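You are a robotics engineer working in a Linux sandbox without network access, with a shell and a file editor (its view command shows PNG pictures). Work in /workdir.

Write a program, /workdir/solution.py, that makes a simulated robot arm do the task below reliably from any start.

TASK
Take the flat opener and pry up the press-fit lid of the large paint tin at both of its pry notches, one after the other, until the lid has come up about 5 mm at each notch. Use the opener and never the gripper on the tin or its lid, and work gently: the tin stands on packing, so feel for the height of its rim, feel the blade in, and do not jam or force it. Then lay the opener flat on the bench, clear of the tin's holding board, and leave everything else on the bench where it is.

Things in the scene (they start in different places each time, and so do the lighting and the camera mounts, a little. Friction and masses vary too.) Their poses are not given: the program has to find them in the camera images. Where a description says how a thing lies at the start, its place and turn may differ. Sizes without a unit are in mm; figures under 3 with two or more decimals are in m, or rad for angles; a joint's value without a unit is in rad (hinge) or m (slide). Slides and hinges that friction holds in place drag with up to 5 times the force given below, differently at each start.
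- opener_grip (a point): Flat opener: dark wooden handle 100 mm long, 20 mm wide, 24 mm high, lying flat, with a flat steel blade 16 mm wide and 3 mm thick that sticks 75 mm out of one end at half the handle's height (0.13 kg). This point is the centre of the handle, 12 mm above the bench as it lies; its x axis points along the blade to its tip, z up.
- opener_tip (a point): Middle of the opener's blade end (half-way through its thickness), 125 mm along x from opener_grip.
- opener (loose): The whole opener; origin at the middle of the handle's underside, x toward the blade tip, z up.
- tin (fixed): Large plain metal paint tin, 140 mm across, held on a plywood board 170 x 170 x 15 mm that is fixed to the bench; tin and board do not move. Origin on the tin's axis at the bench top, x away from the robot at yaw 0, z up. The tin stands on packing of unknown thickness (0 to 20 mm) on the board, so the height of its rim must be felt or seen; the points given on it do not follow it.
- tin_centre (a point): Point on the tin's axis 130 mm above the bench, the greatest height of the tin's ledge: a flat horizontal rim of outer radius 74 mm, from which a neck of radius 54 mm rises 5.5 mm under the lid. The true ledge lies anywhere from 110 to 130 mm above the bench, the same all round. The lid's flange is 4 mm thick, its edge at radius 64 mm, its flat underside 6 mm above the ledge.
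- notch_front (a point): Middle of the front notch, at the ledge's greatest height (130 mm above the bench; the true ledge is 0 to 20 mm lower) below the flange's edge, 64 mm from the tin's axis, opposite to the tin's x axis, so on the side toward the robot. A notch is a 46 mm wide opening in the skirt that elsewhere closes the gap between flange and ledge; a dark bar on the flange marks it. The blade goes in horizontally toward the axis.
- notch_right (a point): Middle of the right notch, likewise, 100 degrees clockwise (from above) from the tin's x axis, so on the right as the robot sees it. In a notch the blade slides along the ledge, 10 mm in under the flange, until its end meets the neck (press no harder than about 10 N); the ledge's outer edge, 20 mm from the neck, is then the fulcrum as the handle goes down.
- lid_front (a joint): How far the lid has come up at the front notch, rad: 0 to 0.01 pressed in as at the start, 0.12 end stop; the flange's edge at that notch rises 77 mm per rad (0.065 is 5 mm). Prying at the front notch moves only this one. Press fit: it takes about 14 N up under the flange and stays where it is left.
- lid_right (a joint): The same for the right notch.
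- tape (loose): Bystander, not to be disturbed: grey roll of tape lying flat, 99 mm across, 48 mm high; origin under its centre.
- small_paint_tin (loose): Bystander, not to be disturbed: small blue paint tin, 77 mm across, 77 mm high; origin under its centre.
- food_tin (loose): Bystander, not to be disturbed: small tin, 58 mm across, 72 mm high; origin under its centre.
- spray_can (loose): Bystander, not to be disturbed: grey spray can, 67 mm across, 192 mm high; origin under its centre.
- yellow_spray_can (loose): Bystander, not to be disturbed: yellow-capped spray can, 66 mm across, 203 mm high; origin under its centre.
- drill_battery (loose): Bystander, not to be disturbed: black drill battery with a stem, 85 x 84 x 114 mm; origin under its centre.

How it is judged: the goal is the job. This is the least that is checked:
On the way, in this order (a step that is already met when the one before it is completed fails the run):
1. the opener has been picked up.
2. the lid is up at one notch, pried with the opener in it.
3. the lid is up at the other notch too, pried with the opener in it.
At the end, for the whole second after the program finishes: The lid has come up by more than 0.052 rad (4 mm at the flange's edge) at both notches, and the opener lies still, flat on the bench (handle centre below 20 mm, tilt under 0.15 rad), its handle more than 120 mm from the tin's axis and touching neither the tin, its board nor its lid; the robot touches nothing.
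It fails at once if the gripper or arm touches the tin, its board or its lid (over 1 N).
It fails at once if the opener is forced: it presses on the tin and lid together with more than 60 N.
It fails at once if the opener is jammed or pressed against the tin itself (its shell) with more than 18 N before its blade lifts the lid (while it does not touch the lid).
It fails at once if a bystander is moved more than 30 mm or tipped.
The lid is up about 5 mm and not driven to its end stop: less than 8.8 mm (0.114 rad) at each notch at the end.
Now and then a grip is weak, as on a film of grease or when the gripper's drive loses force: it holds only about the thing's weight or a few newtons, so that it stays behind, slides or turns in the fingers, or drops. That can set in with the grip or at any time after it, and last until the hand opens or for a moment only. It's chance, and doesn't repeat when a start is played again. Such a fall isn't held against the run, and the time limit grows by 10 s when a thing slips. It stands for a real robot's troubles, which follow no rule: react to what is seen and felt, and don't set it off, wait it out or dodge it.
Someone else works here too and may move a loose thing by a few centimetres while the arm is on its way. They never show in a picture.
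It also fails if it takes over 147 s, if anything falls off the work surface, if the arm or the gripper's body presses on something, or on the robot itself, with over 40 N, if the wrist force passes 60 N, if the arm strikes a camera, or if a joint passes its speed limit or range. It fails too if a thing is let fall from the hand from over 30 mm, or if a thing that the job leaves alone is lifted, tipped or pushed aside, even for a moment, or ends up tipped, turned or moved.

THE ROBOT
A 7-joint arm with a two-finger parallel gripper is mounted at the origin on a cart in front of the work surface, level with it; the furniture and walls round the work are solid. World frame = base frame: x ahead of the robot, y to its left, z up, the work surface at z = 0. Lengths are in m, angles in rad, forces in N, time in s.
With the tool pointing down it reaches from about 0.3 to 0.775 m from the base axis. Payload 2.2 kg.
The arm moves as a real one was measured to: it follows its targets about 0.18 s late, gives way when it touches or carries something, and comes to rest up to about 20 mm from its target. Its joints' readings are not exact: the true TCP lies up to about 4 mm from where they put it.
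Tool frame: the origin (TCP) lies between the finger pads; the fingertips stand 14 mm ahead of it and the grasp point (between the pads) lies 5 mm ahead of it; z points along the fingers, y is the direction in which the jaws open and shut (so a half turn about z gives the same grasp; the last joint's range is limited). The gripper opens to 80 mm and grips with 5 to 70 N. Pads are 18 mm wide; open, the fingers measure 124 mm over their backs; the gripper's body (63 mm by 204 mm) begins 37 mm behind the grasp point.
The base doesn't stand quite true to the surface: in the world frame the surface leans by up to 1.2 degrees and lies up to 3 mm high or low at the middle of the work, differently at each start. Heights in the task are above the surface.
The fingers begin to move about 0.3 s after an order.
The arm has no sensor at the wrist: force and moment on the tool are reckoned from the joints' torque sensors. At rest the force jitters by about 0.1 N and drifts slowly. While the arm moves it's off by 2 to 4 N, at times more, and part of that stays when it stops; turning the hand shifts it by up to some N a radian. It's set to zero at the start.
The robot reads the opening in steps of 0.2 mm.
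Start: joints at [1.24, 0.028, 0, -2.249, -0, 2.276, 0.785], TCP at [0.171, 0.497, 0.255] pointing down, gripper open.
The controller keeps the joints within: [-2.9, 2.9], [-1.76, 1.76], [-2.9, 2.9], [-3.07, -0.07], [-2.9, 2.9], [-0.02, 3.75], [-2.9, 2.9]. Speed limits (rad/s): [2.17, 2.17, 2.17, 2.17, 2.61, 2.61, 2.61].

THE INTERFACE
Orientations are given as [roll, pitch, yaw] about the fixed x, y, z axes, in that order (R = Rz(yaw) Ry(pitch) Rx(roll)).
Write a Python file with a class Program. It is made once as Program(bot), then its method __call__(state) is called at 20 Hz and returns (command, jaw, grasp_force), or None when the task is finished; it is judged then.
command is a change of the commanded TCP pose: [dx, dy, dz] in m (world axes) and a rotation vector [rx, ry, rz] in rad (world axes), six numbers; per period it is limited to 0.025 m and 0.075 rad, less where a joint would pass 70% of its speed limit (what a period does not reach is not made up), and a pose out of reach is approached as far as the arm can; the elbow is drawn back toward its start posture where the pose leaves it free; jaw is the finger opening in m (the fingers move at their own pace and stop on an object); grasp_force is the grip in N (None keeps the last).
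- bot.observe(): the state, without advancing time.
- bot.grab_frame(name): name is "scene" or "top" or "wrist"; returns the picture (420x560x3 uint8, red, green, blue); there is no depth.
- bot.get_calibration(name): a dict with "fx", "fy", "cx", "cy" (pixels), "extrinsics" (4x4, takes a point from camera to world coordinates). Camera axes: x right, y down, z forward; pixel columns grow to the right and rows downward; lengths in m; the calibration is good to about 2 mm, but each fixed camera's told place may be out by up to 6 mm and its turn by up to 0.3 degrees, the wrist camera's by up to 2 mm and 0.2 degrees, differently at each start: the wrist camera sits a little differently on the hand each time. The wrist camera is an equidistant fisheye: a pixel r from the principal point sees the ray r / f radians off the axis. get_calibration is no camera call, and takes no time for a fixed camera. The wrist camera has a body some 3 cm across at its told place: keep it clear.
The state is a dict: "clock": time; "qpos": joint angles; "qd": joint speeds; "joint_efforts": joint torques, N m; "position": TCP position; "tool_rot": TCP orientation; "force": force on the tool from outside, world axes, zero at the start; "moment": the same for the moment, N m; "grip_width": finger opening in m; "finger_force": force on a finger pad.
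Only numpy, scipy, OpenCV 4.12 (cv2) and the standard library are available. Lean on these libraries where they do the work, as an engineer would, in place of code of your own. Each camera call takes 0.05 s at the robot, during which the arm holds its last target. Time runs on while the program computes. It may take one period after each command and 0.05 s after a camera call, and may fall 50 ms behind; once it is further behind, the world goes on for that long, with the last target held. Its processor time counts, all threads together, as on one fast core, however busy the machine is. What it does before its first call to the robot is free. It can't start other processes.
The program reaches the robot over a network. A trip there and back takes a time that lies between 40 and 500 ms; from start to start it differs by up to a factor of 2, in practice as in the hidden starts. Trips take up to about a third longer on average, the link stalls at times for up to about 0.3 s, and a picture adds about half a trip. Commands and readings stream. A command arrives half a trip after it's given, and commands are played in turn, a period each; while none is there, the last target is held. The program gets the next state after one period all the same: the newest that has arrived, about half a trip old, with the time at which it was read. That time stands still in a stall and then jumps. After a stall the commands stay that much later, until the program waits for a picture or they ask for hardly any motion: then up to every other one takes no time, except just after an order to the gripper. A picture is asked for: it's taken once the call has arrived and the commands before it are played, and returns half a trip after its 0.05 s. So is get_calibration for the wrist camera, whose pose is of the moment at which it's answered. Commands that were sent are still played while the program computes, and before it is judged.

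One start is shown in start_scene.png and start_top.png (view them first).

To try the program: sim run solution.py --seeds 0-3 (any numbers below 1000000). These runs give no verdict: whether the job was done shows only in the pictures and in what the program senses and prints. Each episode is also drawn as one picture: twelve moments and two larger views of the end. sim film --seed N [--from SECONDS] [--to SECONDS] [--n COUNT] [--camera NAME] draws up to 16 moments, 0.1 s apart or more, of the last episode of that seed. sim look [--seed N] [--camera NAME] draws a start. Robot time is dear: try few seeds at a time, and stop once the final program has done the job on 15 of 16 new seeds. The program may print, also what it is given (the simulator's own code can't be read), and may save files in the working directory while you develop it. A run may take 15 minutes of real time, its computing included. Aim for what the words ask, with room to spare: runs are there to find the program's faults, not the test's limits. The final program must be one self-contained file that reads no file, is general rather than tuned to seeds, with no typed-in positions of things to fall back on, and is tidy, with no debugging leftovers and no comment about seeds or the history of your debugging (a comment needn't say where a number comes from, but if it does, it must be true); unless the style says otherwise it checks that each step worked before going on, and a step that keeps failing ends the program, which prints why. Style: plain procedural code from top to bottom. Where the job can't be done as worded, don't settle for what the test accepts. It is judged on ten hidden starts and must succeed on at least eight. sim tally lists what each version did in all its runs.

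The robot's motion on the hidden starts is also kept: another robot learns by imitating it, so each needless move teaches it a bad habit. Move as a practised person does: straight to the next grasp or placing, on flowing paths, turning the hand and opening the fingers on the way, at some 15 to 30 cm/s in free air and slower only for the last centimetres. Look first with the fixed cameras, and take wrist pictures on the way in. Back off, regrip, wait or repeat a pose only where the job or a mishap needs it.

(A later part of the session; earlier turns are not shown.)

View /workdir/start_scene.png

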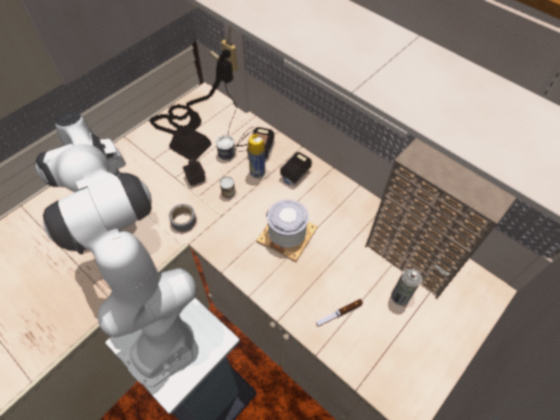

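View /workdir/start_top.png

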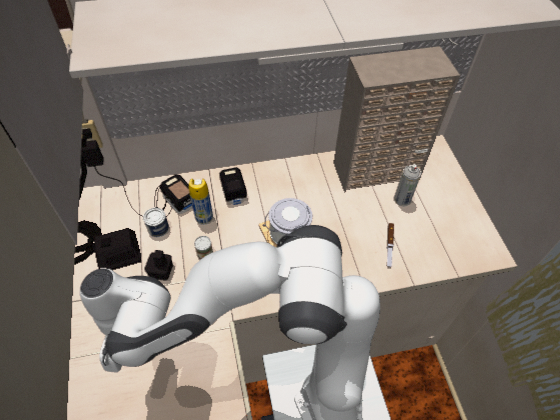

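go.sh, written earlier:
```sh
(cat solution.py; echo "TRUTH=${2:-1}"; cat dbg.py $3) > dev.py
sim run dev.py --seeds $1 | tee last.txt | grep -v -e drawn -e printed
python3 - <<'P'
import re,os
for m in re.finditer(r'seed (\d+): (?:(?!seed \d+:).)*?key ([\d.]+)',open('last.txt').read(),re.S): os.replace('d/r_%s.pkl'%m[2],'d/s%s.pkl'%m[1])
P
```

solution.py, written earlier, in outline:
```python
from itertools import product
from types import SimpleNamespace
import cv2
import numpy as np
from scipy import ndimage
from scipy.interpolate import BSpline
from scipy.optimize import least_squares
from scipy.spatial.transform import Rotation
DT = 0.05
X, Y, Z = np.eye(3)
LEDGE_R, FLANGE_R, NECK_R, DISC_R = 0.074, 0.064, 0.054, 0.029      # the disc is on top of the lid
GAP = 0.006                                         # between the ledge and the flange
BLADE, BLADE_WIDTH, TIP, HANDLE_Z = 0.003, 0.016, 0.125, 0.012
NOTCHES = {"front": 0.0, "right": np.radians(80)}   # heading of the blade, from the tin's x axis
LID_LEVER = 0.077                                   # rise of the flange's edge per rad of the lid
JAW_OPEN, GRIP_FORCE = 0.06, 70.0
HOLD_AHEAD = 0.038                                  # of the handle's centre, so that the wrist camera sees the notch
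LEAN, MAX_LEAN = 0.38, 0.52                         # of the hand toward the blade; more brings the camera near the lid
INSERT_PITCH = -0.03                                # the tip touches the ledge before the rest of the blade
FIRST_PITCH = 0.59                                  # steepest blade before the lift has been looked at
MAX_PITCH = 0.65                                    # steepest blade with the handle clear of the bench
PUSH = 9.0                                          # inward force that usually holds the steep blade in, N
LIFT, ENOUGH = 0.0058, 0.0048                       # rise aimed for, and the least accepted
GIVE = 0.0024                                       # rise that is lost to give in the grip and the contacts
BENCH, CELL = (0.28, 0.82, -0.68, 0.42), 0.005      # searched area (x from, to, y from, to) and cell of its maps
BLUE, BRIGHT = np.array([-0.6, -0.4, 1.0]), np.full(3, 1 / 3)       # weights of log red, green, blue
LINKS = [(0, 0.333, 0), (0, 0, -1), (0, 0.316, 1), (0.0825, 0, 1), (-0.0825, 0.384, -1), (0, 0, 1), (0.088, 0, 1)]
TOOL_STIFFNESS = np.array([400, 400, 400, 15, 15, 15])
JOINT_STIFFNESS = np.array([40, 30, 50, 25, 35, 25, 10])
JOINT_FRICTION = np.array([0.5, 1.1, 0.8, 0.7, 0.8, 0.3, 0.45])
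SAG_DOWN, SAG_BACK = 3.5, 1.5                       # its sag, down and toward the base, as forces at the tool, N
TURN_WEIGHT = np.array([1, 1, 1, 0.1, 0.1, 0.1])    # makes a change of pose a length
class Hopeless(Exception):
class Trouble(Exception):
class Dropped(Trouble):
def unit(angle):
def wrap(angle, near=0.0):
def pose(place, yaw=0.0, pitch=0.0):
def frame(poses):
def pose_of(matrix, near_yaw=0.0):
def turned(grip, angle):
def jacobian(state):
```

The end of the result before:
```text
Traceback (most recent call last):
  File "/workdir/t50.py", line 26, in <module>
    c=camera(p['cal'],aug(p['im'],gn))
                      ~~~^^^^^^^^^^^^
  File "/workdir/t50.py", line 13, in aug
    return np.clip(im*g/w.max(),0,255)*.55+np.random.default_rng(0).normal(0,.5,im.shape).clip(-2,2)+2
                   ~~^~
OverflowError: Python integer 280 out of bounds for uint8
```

```bash
cd /workdir && sed -i 's/im\*g\/w/im*float(g)\/w/' t50.py && OMP_NUM_THREADS=1 python3 t50.py
```

```text
d/s10.pkl    L False False ['29/48', '29/48'] d [-0.  0.  0.] from prior [-1.   2.9  0.6]
d/s302.pkl   N True False ['55/69', '21/69'] d [-0.2 -1.  -6.2] from prior [0.4 0.1 1.9]
d/s4.pkl     N True True ['39/72', '39/72'] d [-0.1  0.  -0.8] from prior [ 6.5 -6.3  4.5]
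d/s40.pkl    L True True ['27/39', '19/39'] d [ 0.7 -0.7 -0.6] from prior [-0.8  5.3 -2. ]
68 0.09312281199999894 [[ 1  8 18]
 [10 23 33]]
```

```bash
cd /workdir && cat > t51.py <<'E'
import pickle,glob,numpy as np,cv2
import solution as S
from solution import *
cv2.setNumThreads(0)
np.set_printoptions(precision=1,suppress=True,linewidth=220)
M=[]
def f(*a,fe=S.fit_edges):
    r=fe(*a);M.append((int(r[1][:40].sum()),int(r[1][48:].sum())));return r
S.fit_edges=f
def aug(im,g):
    w=np.percentile(im[20:250].reshape(-1,3),75,axis=0)
    return np.clip(im*float(g)/w.max(),0,255)*.55+np.random.default_rng(0).normal(0,.5,im.shape).clip(-2,2)+2
R=[];A=[]
for fn in sorted(glob.glob('d/s*.pkl')):
    L,P=pickle.load(open(fn,'rb'))
    for p in P:
        if 'look_at_notch' in p['tag'] or 'measure_lift' in p['tag']:
            M.clear();g=see_held_opener(camera(p['cal'],p['im']),p['hand'],p['grip'])
            if g is None: continue
            A.append(M[-1])
            if '302' in fn: print(M)
            row=[]
            for gn in(280,310):
                r=see_held_opener(camera(p['cal'],aug(p['im'],gn)),p['hand'],p['grip'])
                row.append(99 if r is None else 1e3*np.linalg.norm((tool_of(r)-tool_of(g))[:3,3]))
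            R.append(row)
R=np.array(R);print(len(R),(R==99).sum(0),((R>1.5)&(R<99)).sum(0),np.sort(A,0)[:8].T)
E
OMP_NUM_THREADS=1 python3 t51.py; sh go.sh 302 1
```

```text
[(28, 26)]
68 [0 0] [2 4] [[22 25 26 26 26 27 27 27]
 [21 21 22 22 22 22 22 22]]
seed 302: ran (49.81 s, 0.5 s of it while the program computed)
  peaks (forces smoothed over 0.04 s; joint_speed as a share of its limit): {'wrist_N': 11.55, 'joint_speed': 0.69}; upsets: ['opener was moved 35 mm at 4.9 s']
    Done. The lid is up by 5.7 mm (front), 6.0 mm (right)
    done at 43.9 lag 12
    key 1.43178552
1 run
302 TRUTH front,right [6.2 5.7] [-5.4  3.8 -1.5] [-0.7  1.3] 119
```

```bash
cd /workdir && awk 'length>120' solution.py; cp solution.py keep5.py; sim run solution.py --seeds 400-403 | grep -v -e drawn -e printed
```

```text
seed 400: ran (46.58 s, 0.55 s of it while the program computed)
  peaks (forces smoothed over 0.04 s; joint_speed as a share of its limit): {'wrist_N': 10.16, 'joint_speed': 0.51}
    Done. The lid is up by 5.0 mm (front), 5.9 mm (right)
seed 401: ran (44.14 s, 0.63 s of it while the program computed)
  peaks (forces smoothed over 0.04 s; joint_speed as a share of its limit): {'wrist_N': 10.71, 'joint_speed': 0.53}; upsets: ['opener was moved 19 mm at 5.3 s']
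    Done. The lid is up by 5.3 mm (front), 5.5 mm (right)
seed 402: ran (46.89 s, 0.53 s of it while the program computed)
  peaks (forces smoothed over 0.04 s; joint_speed as a share of its limit): {'wrist_N': 8.44, 'joint_speed': 0.52}; upsets: ['opener was moved 20 mm at 5.1 s']
    Done. The lid is up by 5.9 mm (front), 5.1 mm (right)
seed 403: ran (43.82 s, 0.59 s of it while the program computed)
  peaks (forces smoothed over 0.04 s; joint_speed as a share of its limit): {'wrist_N': 9.21, 'joint_speed': 0.54}; upsets: ['opener was moved 28 mm at 5.0 s']
    Done. The lid is up by 6.3 mm (front), 4.8 mm (right)
4 run
```

```bash
cd /workdir && sim run solution.py --seeds 404-407 | grep -v -e drawn -e printed
```

```text
seed 404: ran (58.23 s, 0.53 s of it while the program computed)
  peaks (forces smoothed over 0.04 s; joint_speed as a share of its limit): {'wrist_N': 12.22, 'joint_speed': 0.56}; upsets: ['opener was moved 27 mm at 6.3 s']
    Done. The lid is up by 5.5 mm (front), 5.1 mm (right)
seed 405: ran (45.16 s, 0.51 s of it while the program computed)
  peaks (forces smoothed over 0.04 s; joint_speed as a share of its limit): {'wrist_N': 10.25, 'joint_speed': 0.52}
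    Done. The lid is up by 5.6 mm (front), 6.4 mm (right)
seed 406: ran (44.78 s, 0.51 s of it while the program computed)
  peaks (forces smoothed over 0.04 s; joint_speed as a share of its limit): {'wrist_N': 9.47, 'joint_speed': 0.52}
    Done. The lid is up by 6.1 mm (front), 5.2 mm (right)
seed 407: ran (44.51 s, 0.5 s of it while the program computed)
  peaks (forces smoothed over 0.04 s; joint_speed as a share of its limit): {'wrist_N': 8.52, 'joint_speed': 0.52}
    Done. The lid is up by 4.8 mm (front), 5.4 mm (right)
4 run
```

```bash
cd /workdir && sim run solution.py --seeds 408-411 | grep -v -e drawn -e printed
```

```text
seed 408: ran (42.44 s, 0.52 s of it while the program computed)
  peaks (forces smoothed over 0.04 s; joint_speed as a share of its limit): {'wrist_N': 13.28, 'joint_speed': 0.53}; upsets: ['opener was moved 26 mm at 4.3 s']
    Done. The lid is up by 6.7 mm (front), 4.9 mm (right)
seed 409: ran (44.03 s, 0.49 s of it while the program computed)
  peaks (forces smoothed over 0.04 s; joint_speed as a share of its limit): {'wrist_N': 10.76, 'joint_speed': 0.52}
    Done. The lid is up by 6.1 mm (front), 5.3 mm (right)
seed 410: ran (45.16 s, 0.45 s of it while the program computed)
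  peaks (forces smoothed over 0.04 s; joint_speed as a share of its limit): {'wrist_N': 11.12, 'joint_speed': 0.54}
    Done. The lid is up by 5.3 mm (front), 5.6 mm (right)
seed 411: ran (47.72 s, 0.47 s of it while the program computed)
  peaks (forces smoothed over 0.04 s; joint_speed as a share of its limit): {'wrist_N': 10.88, 'joint_speed': 0.51}; upsets: ['opener was moved 29 mm at 5.7 s']
    Done. The lid is up by 5.8 mm (front), 5.9 mm (right)
4 run
```

```bash
cd /workdir && sim run solution.py --seeds 412-415 | grep -v -e drawn -e printed; sim tally | tail -9
python3 - <<'E'
import cv2,glob,numpy as np
ims=[]
for s in range(400,416):
    f=sorted(glob.glob('pics/film_*_%d.png'%s))[-1];im=cv2.imread(f)[675:,:];im=cv2.resize(im,None,fx=.5,fy=.5,interpolation=cv2.INTER_AREA);cv2.putText(im,str(s),(5,215),0,.7,(0,255,255),2);ims.append(im)
ims+= [0*im]*2
cv2.imwrite('z.png',np.vstack([np.hstack(ims[i:i+3]) for i in range(0,18,3)]))
E
```

View /workdir/z.png

```text
seed 412: ran (54.08 s, 0.47 s of it while the program computed)
  peaks (forces smoothed over 0.04 s; joint_speed as a share of its limit): {'wrist_N': 13.75, 'joint_speed': 0.53}
    Done. The lid is up by 6.1 mm (front), 5.4 mm (right)
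seed 413: ran (57.83 s, 0.53 s of it while the program computed)
  peaks (forces smoothed over 0.04 s; joint_speed as a share of its limit): {'wrist_N': 9.44, 'joint_speed': 0.61}; upsets: ['opener was moved 29 mm at 5.0 s']
    Done. The lid is up by 5.0 mm (front), 5.5 mm (right)
seed 414: ran (44.22 s, 0.49 s of it while the program computed)
  peaks (forces smoothed over 0.04 s; joint_speed as a share of its limit): {'wrist_N': 14.47, 'joint_speed': 0.7}
    Done. The lid is up by 5.0 mm (front), 6.0 mm (right)
seed 415: ran (44.39 s, 0.52 s of it while the program computed)
  peaks (forces smoothed over 0.04 s; joint_speed as a share of its limit): {'wrist_N': 19.51, 'joint_speed': 0.66}
    Done. The lid is up by 5.8 mm (front), 5.6 mm (right)
4 run
version 18, solution.py: 12 runs, on seeds 100-111; peak wrist force 12 N, highest fall 0 mm, largest shift of a thing to be left alone 4 mm
version 19, dev.py: 1 runs, on seeds 108; peak wrist force 1 N, highest fall 0 mm, largest shift of a thing to be left alone 0 mm
version 20, solution.py: 4 runs, on seeds 108,200-202; peak wrist force 12 N, highest fall 0 mm, largest shift of a thing to be left alone 0 mm
version 21, solution.py: 4 runs, on seeds 300-303; peak wrist force 12 N, highest fall 0 mm, largest shift of a thing to be left alone 0 mm
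version 22, dev.py: 1 runs, on seeds 302; peak wrist force 2 N, highest fall 0 mm, largest shift of a thing to be left alone 0 mm
version 23, solution.py: 2 runs, on seeds 108,302; peak wrist force 8 N, highest fall 0 mm, largest shift of a thing to be left alone 0 mm
version 24, dev.py: 1 runs, on seeds 302; peak wrist force 3 N, highest fall 0 mm, largest shift of a thing to be left alone 0 mm
version 25, dev.py: 1 runs, on seeds 302; peak wrist force 12 N, highest fall 0 mm, largest shift of a thing to be left alone 0 mm
version 26, solution.py as it stands: 16 runs, on seeds 400-415; peak wrist force 20 N, highest fall 0 mm, largest shift of a thing to be left alone 0 mm
```

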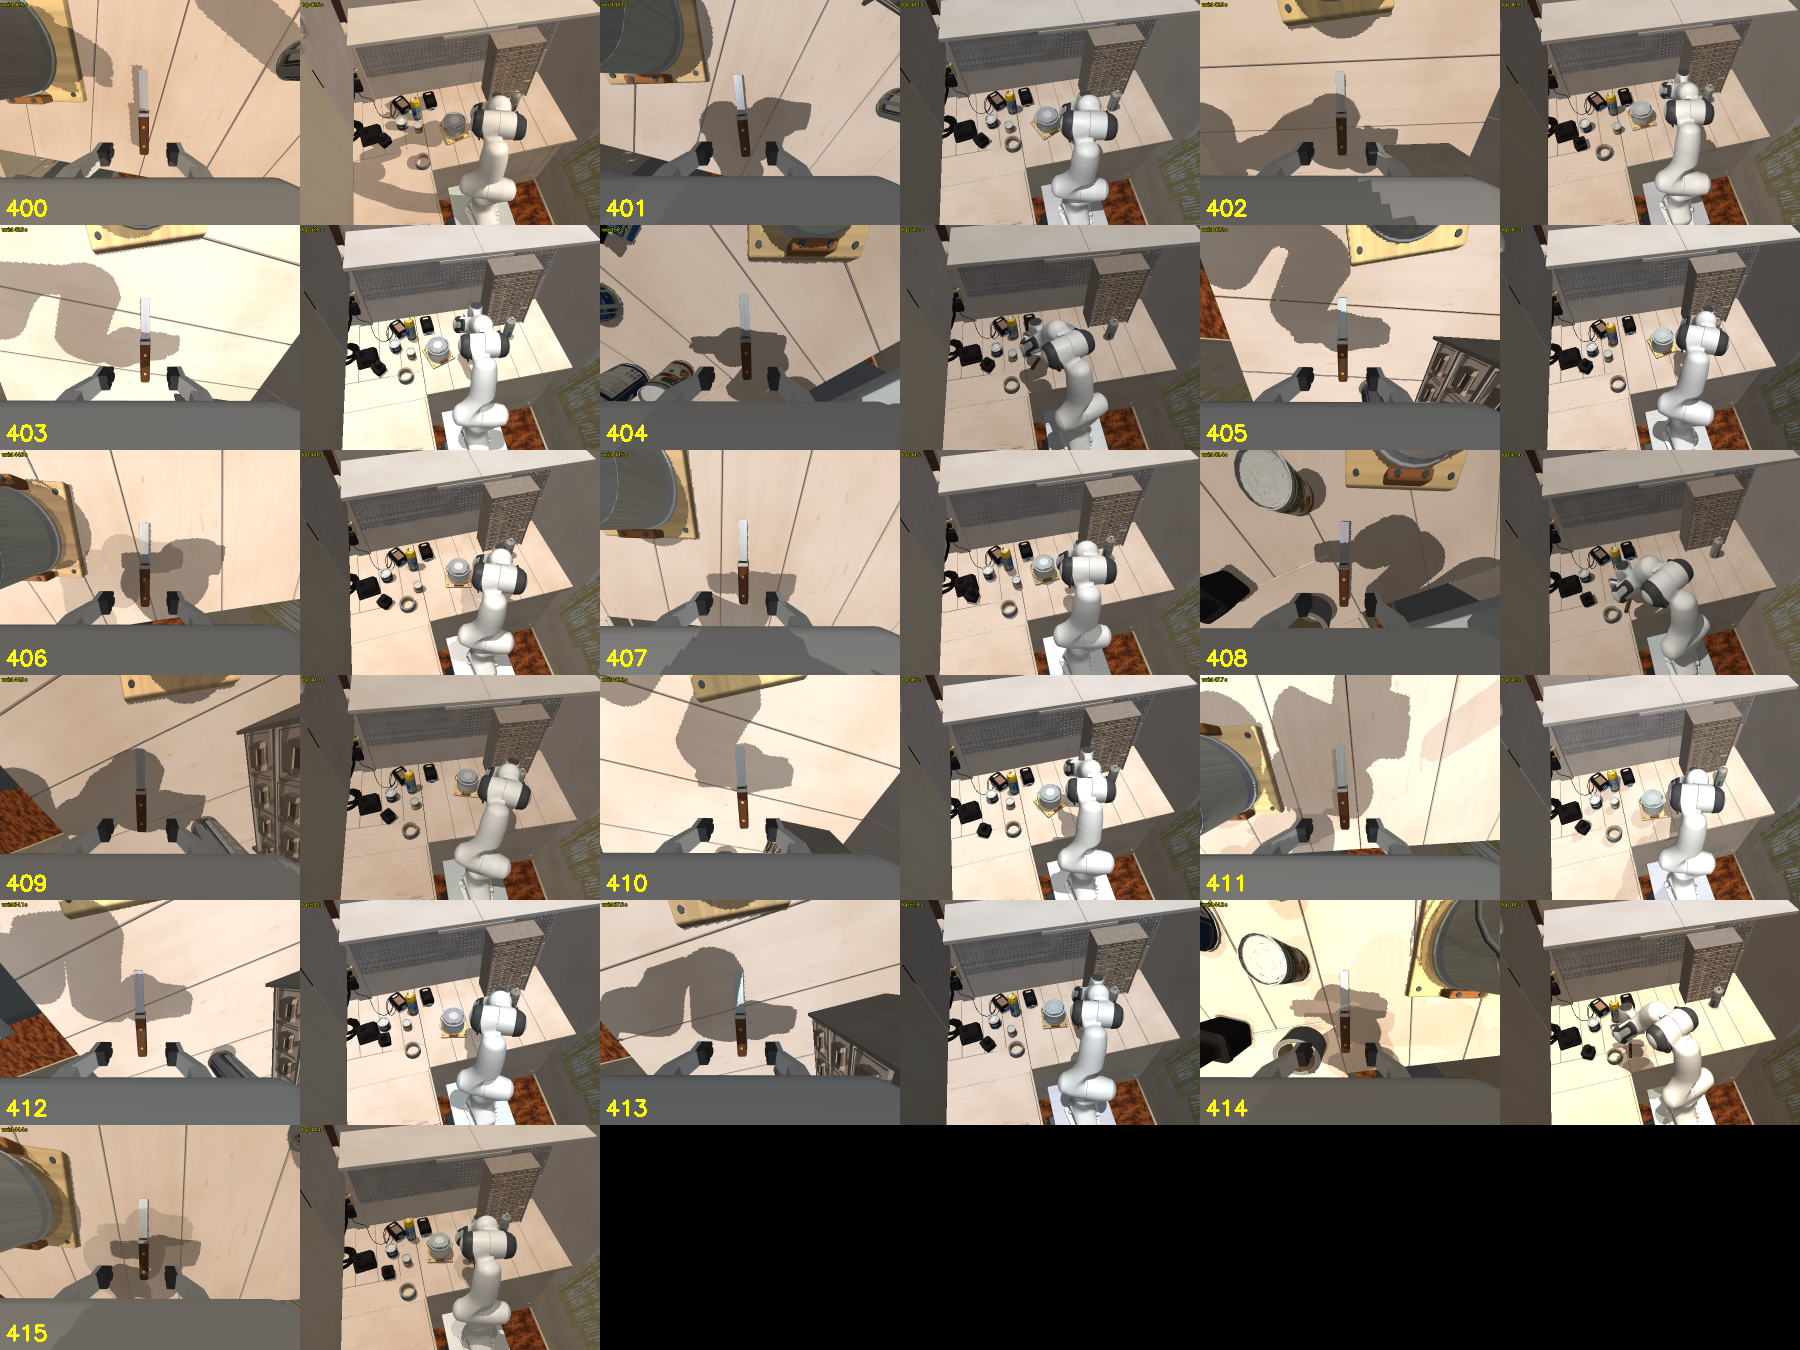

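```bash
cd /workdir && python3 - <<'E'
import cv2,glob,numpy as np
ims=[]
for s in range(104,112):
    f=sorted(glob.glob('pics/film_*_%d.png'%s))[0 if s!=108 else -1]
    if s==108:f='pics/film_88_108.png'
    im=cv2.imread(f)[675:,:];im=cv2.resize(im,None,fx=.75,fy=.75,interpolation=cv2.INTER_AREA);cv2.putText(im,str(s),(5,315),0,.7,(0,255,255),2);ims.append(im)
cv2.imwrite('z.png',np.vstack([np.hstack(ims[i:i+2]) for i in range(0,8,2)]))
E
sim --help | head -30
```

View /workdir/z.png

```text
usage: sim [-h] {run,look,film,tally} ...

positional arguments:
  {run,look,film,tally}

options:
  -h, --help            show this help message and exit
```

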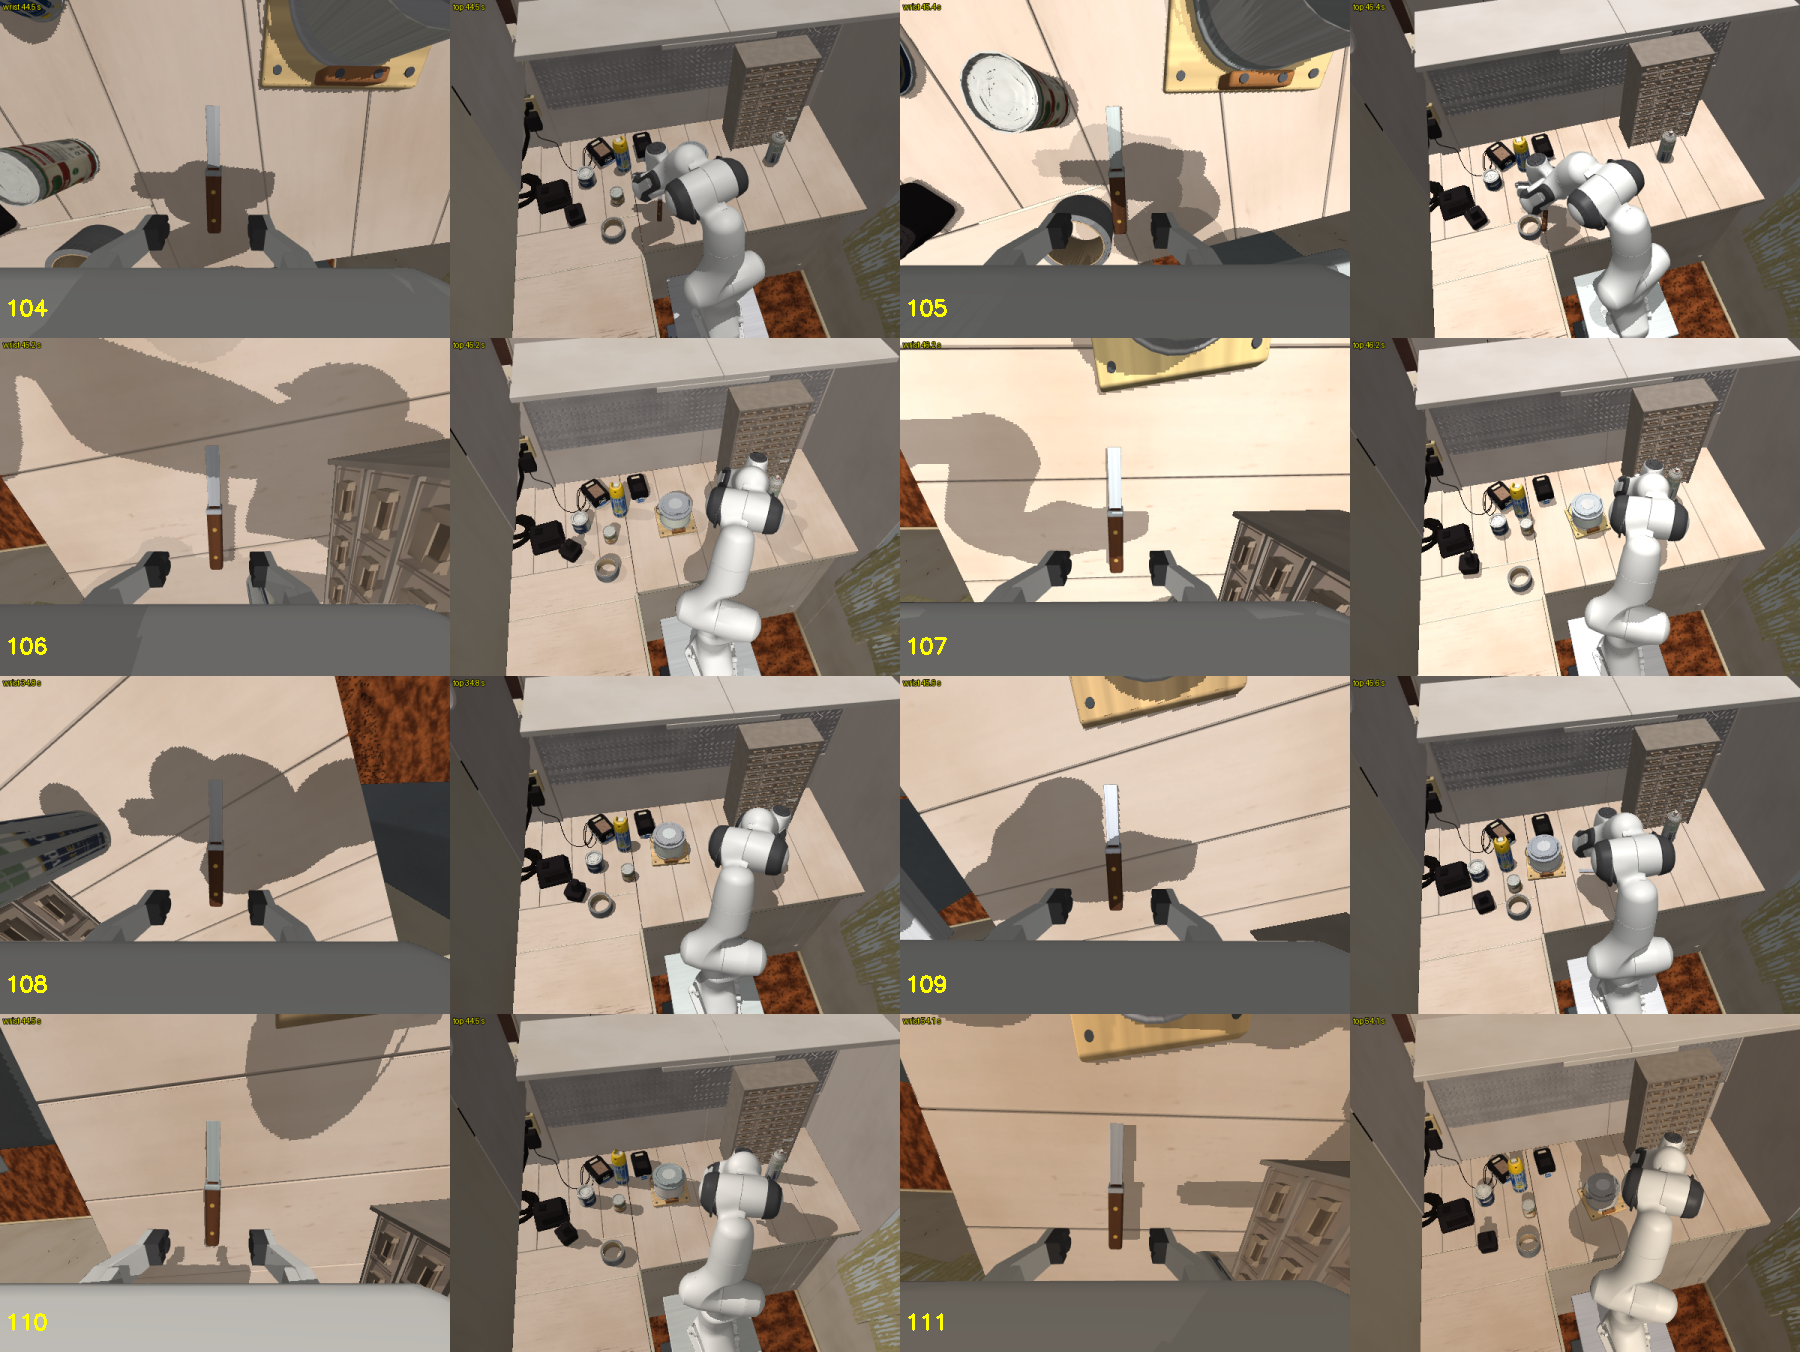

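```bash
cd /workdir && cat > grabfix.py <<'E'
import pickle
class Program:
    def __init__(s,bot):
        d={}
        for c in('scene','top'): d[c+'_cal']=bot.get_calibration(c);d[c]=bot.grab_frame(c)
        k='%.8f'%d['scene_cal']['extrinsics'][2,3];print(k);pickle.dump(d,open('/workdir/d/x_%s.pkl'%k,'wb'))
    def __call__(s,st): return None
E
sim run grabfix.py --seeds 105,404,408,414 | grep -v -e drawn -e printed -e peaks
cat > t52.py <<'E'
import pickle,glob,numpy as np,cv2,sys
from solution import *
Q=[pickle.load(open(f,'rb')) for f in sorted(glob.glob('d/x_*'))]+pickle.load(open('d/all.pkl','rb'))
ims=[]
for i,d in enumerate(Q):
    cams=[camera(d[c+'_cal'],d[c]) for c in('scene','top')];w=survey(cams)
    v=(np.exp(colour_at(cams[0],level_grid(BENCH,0,CELL)))-8).clip(0,255)
    m=w.to_clutter==0;v[m]=.5*v[m]+[127,0,0]
    ims.append(cv2.resize(v[::-1,::-1].astype('u1'),None,fx=2,fy=2,interpolation=0))
cv2.imwrite('z.png',np.vstack([np.hstack(ims[i:i+4]) for i in range(0,36,4)])[...,::-1])
E
python3 t52.py
```

View /workdir/z.png

```text
seed 105: ran (2.49 s)
    1.45340918
seed 404: ran (2.92 s)
    1.42559774
seed 408: ran (2.37 s)
    1.41263841
seed 414: ran (2.27 s)
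    1.42989559
4 run
```

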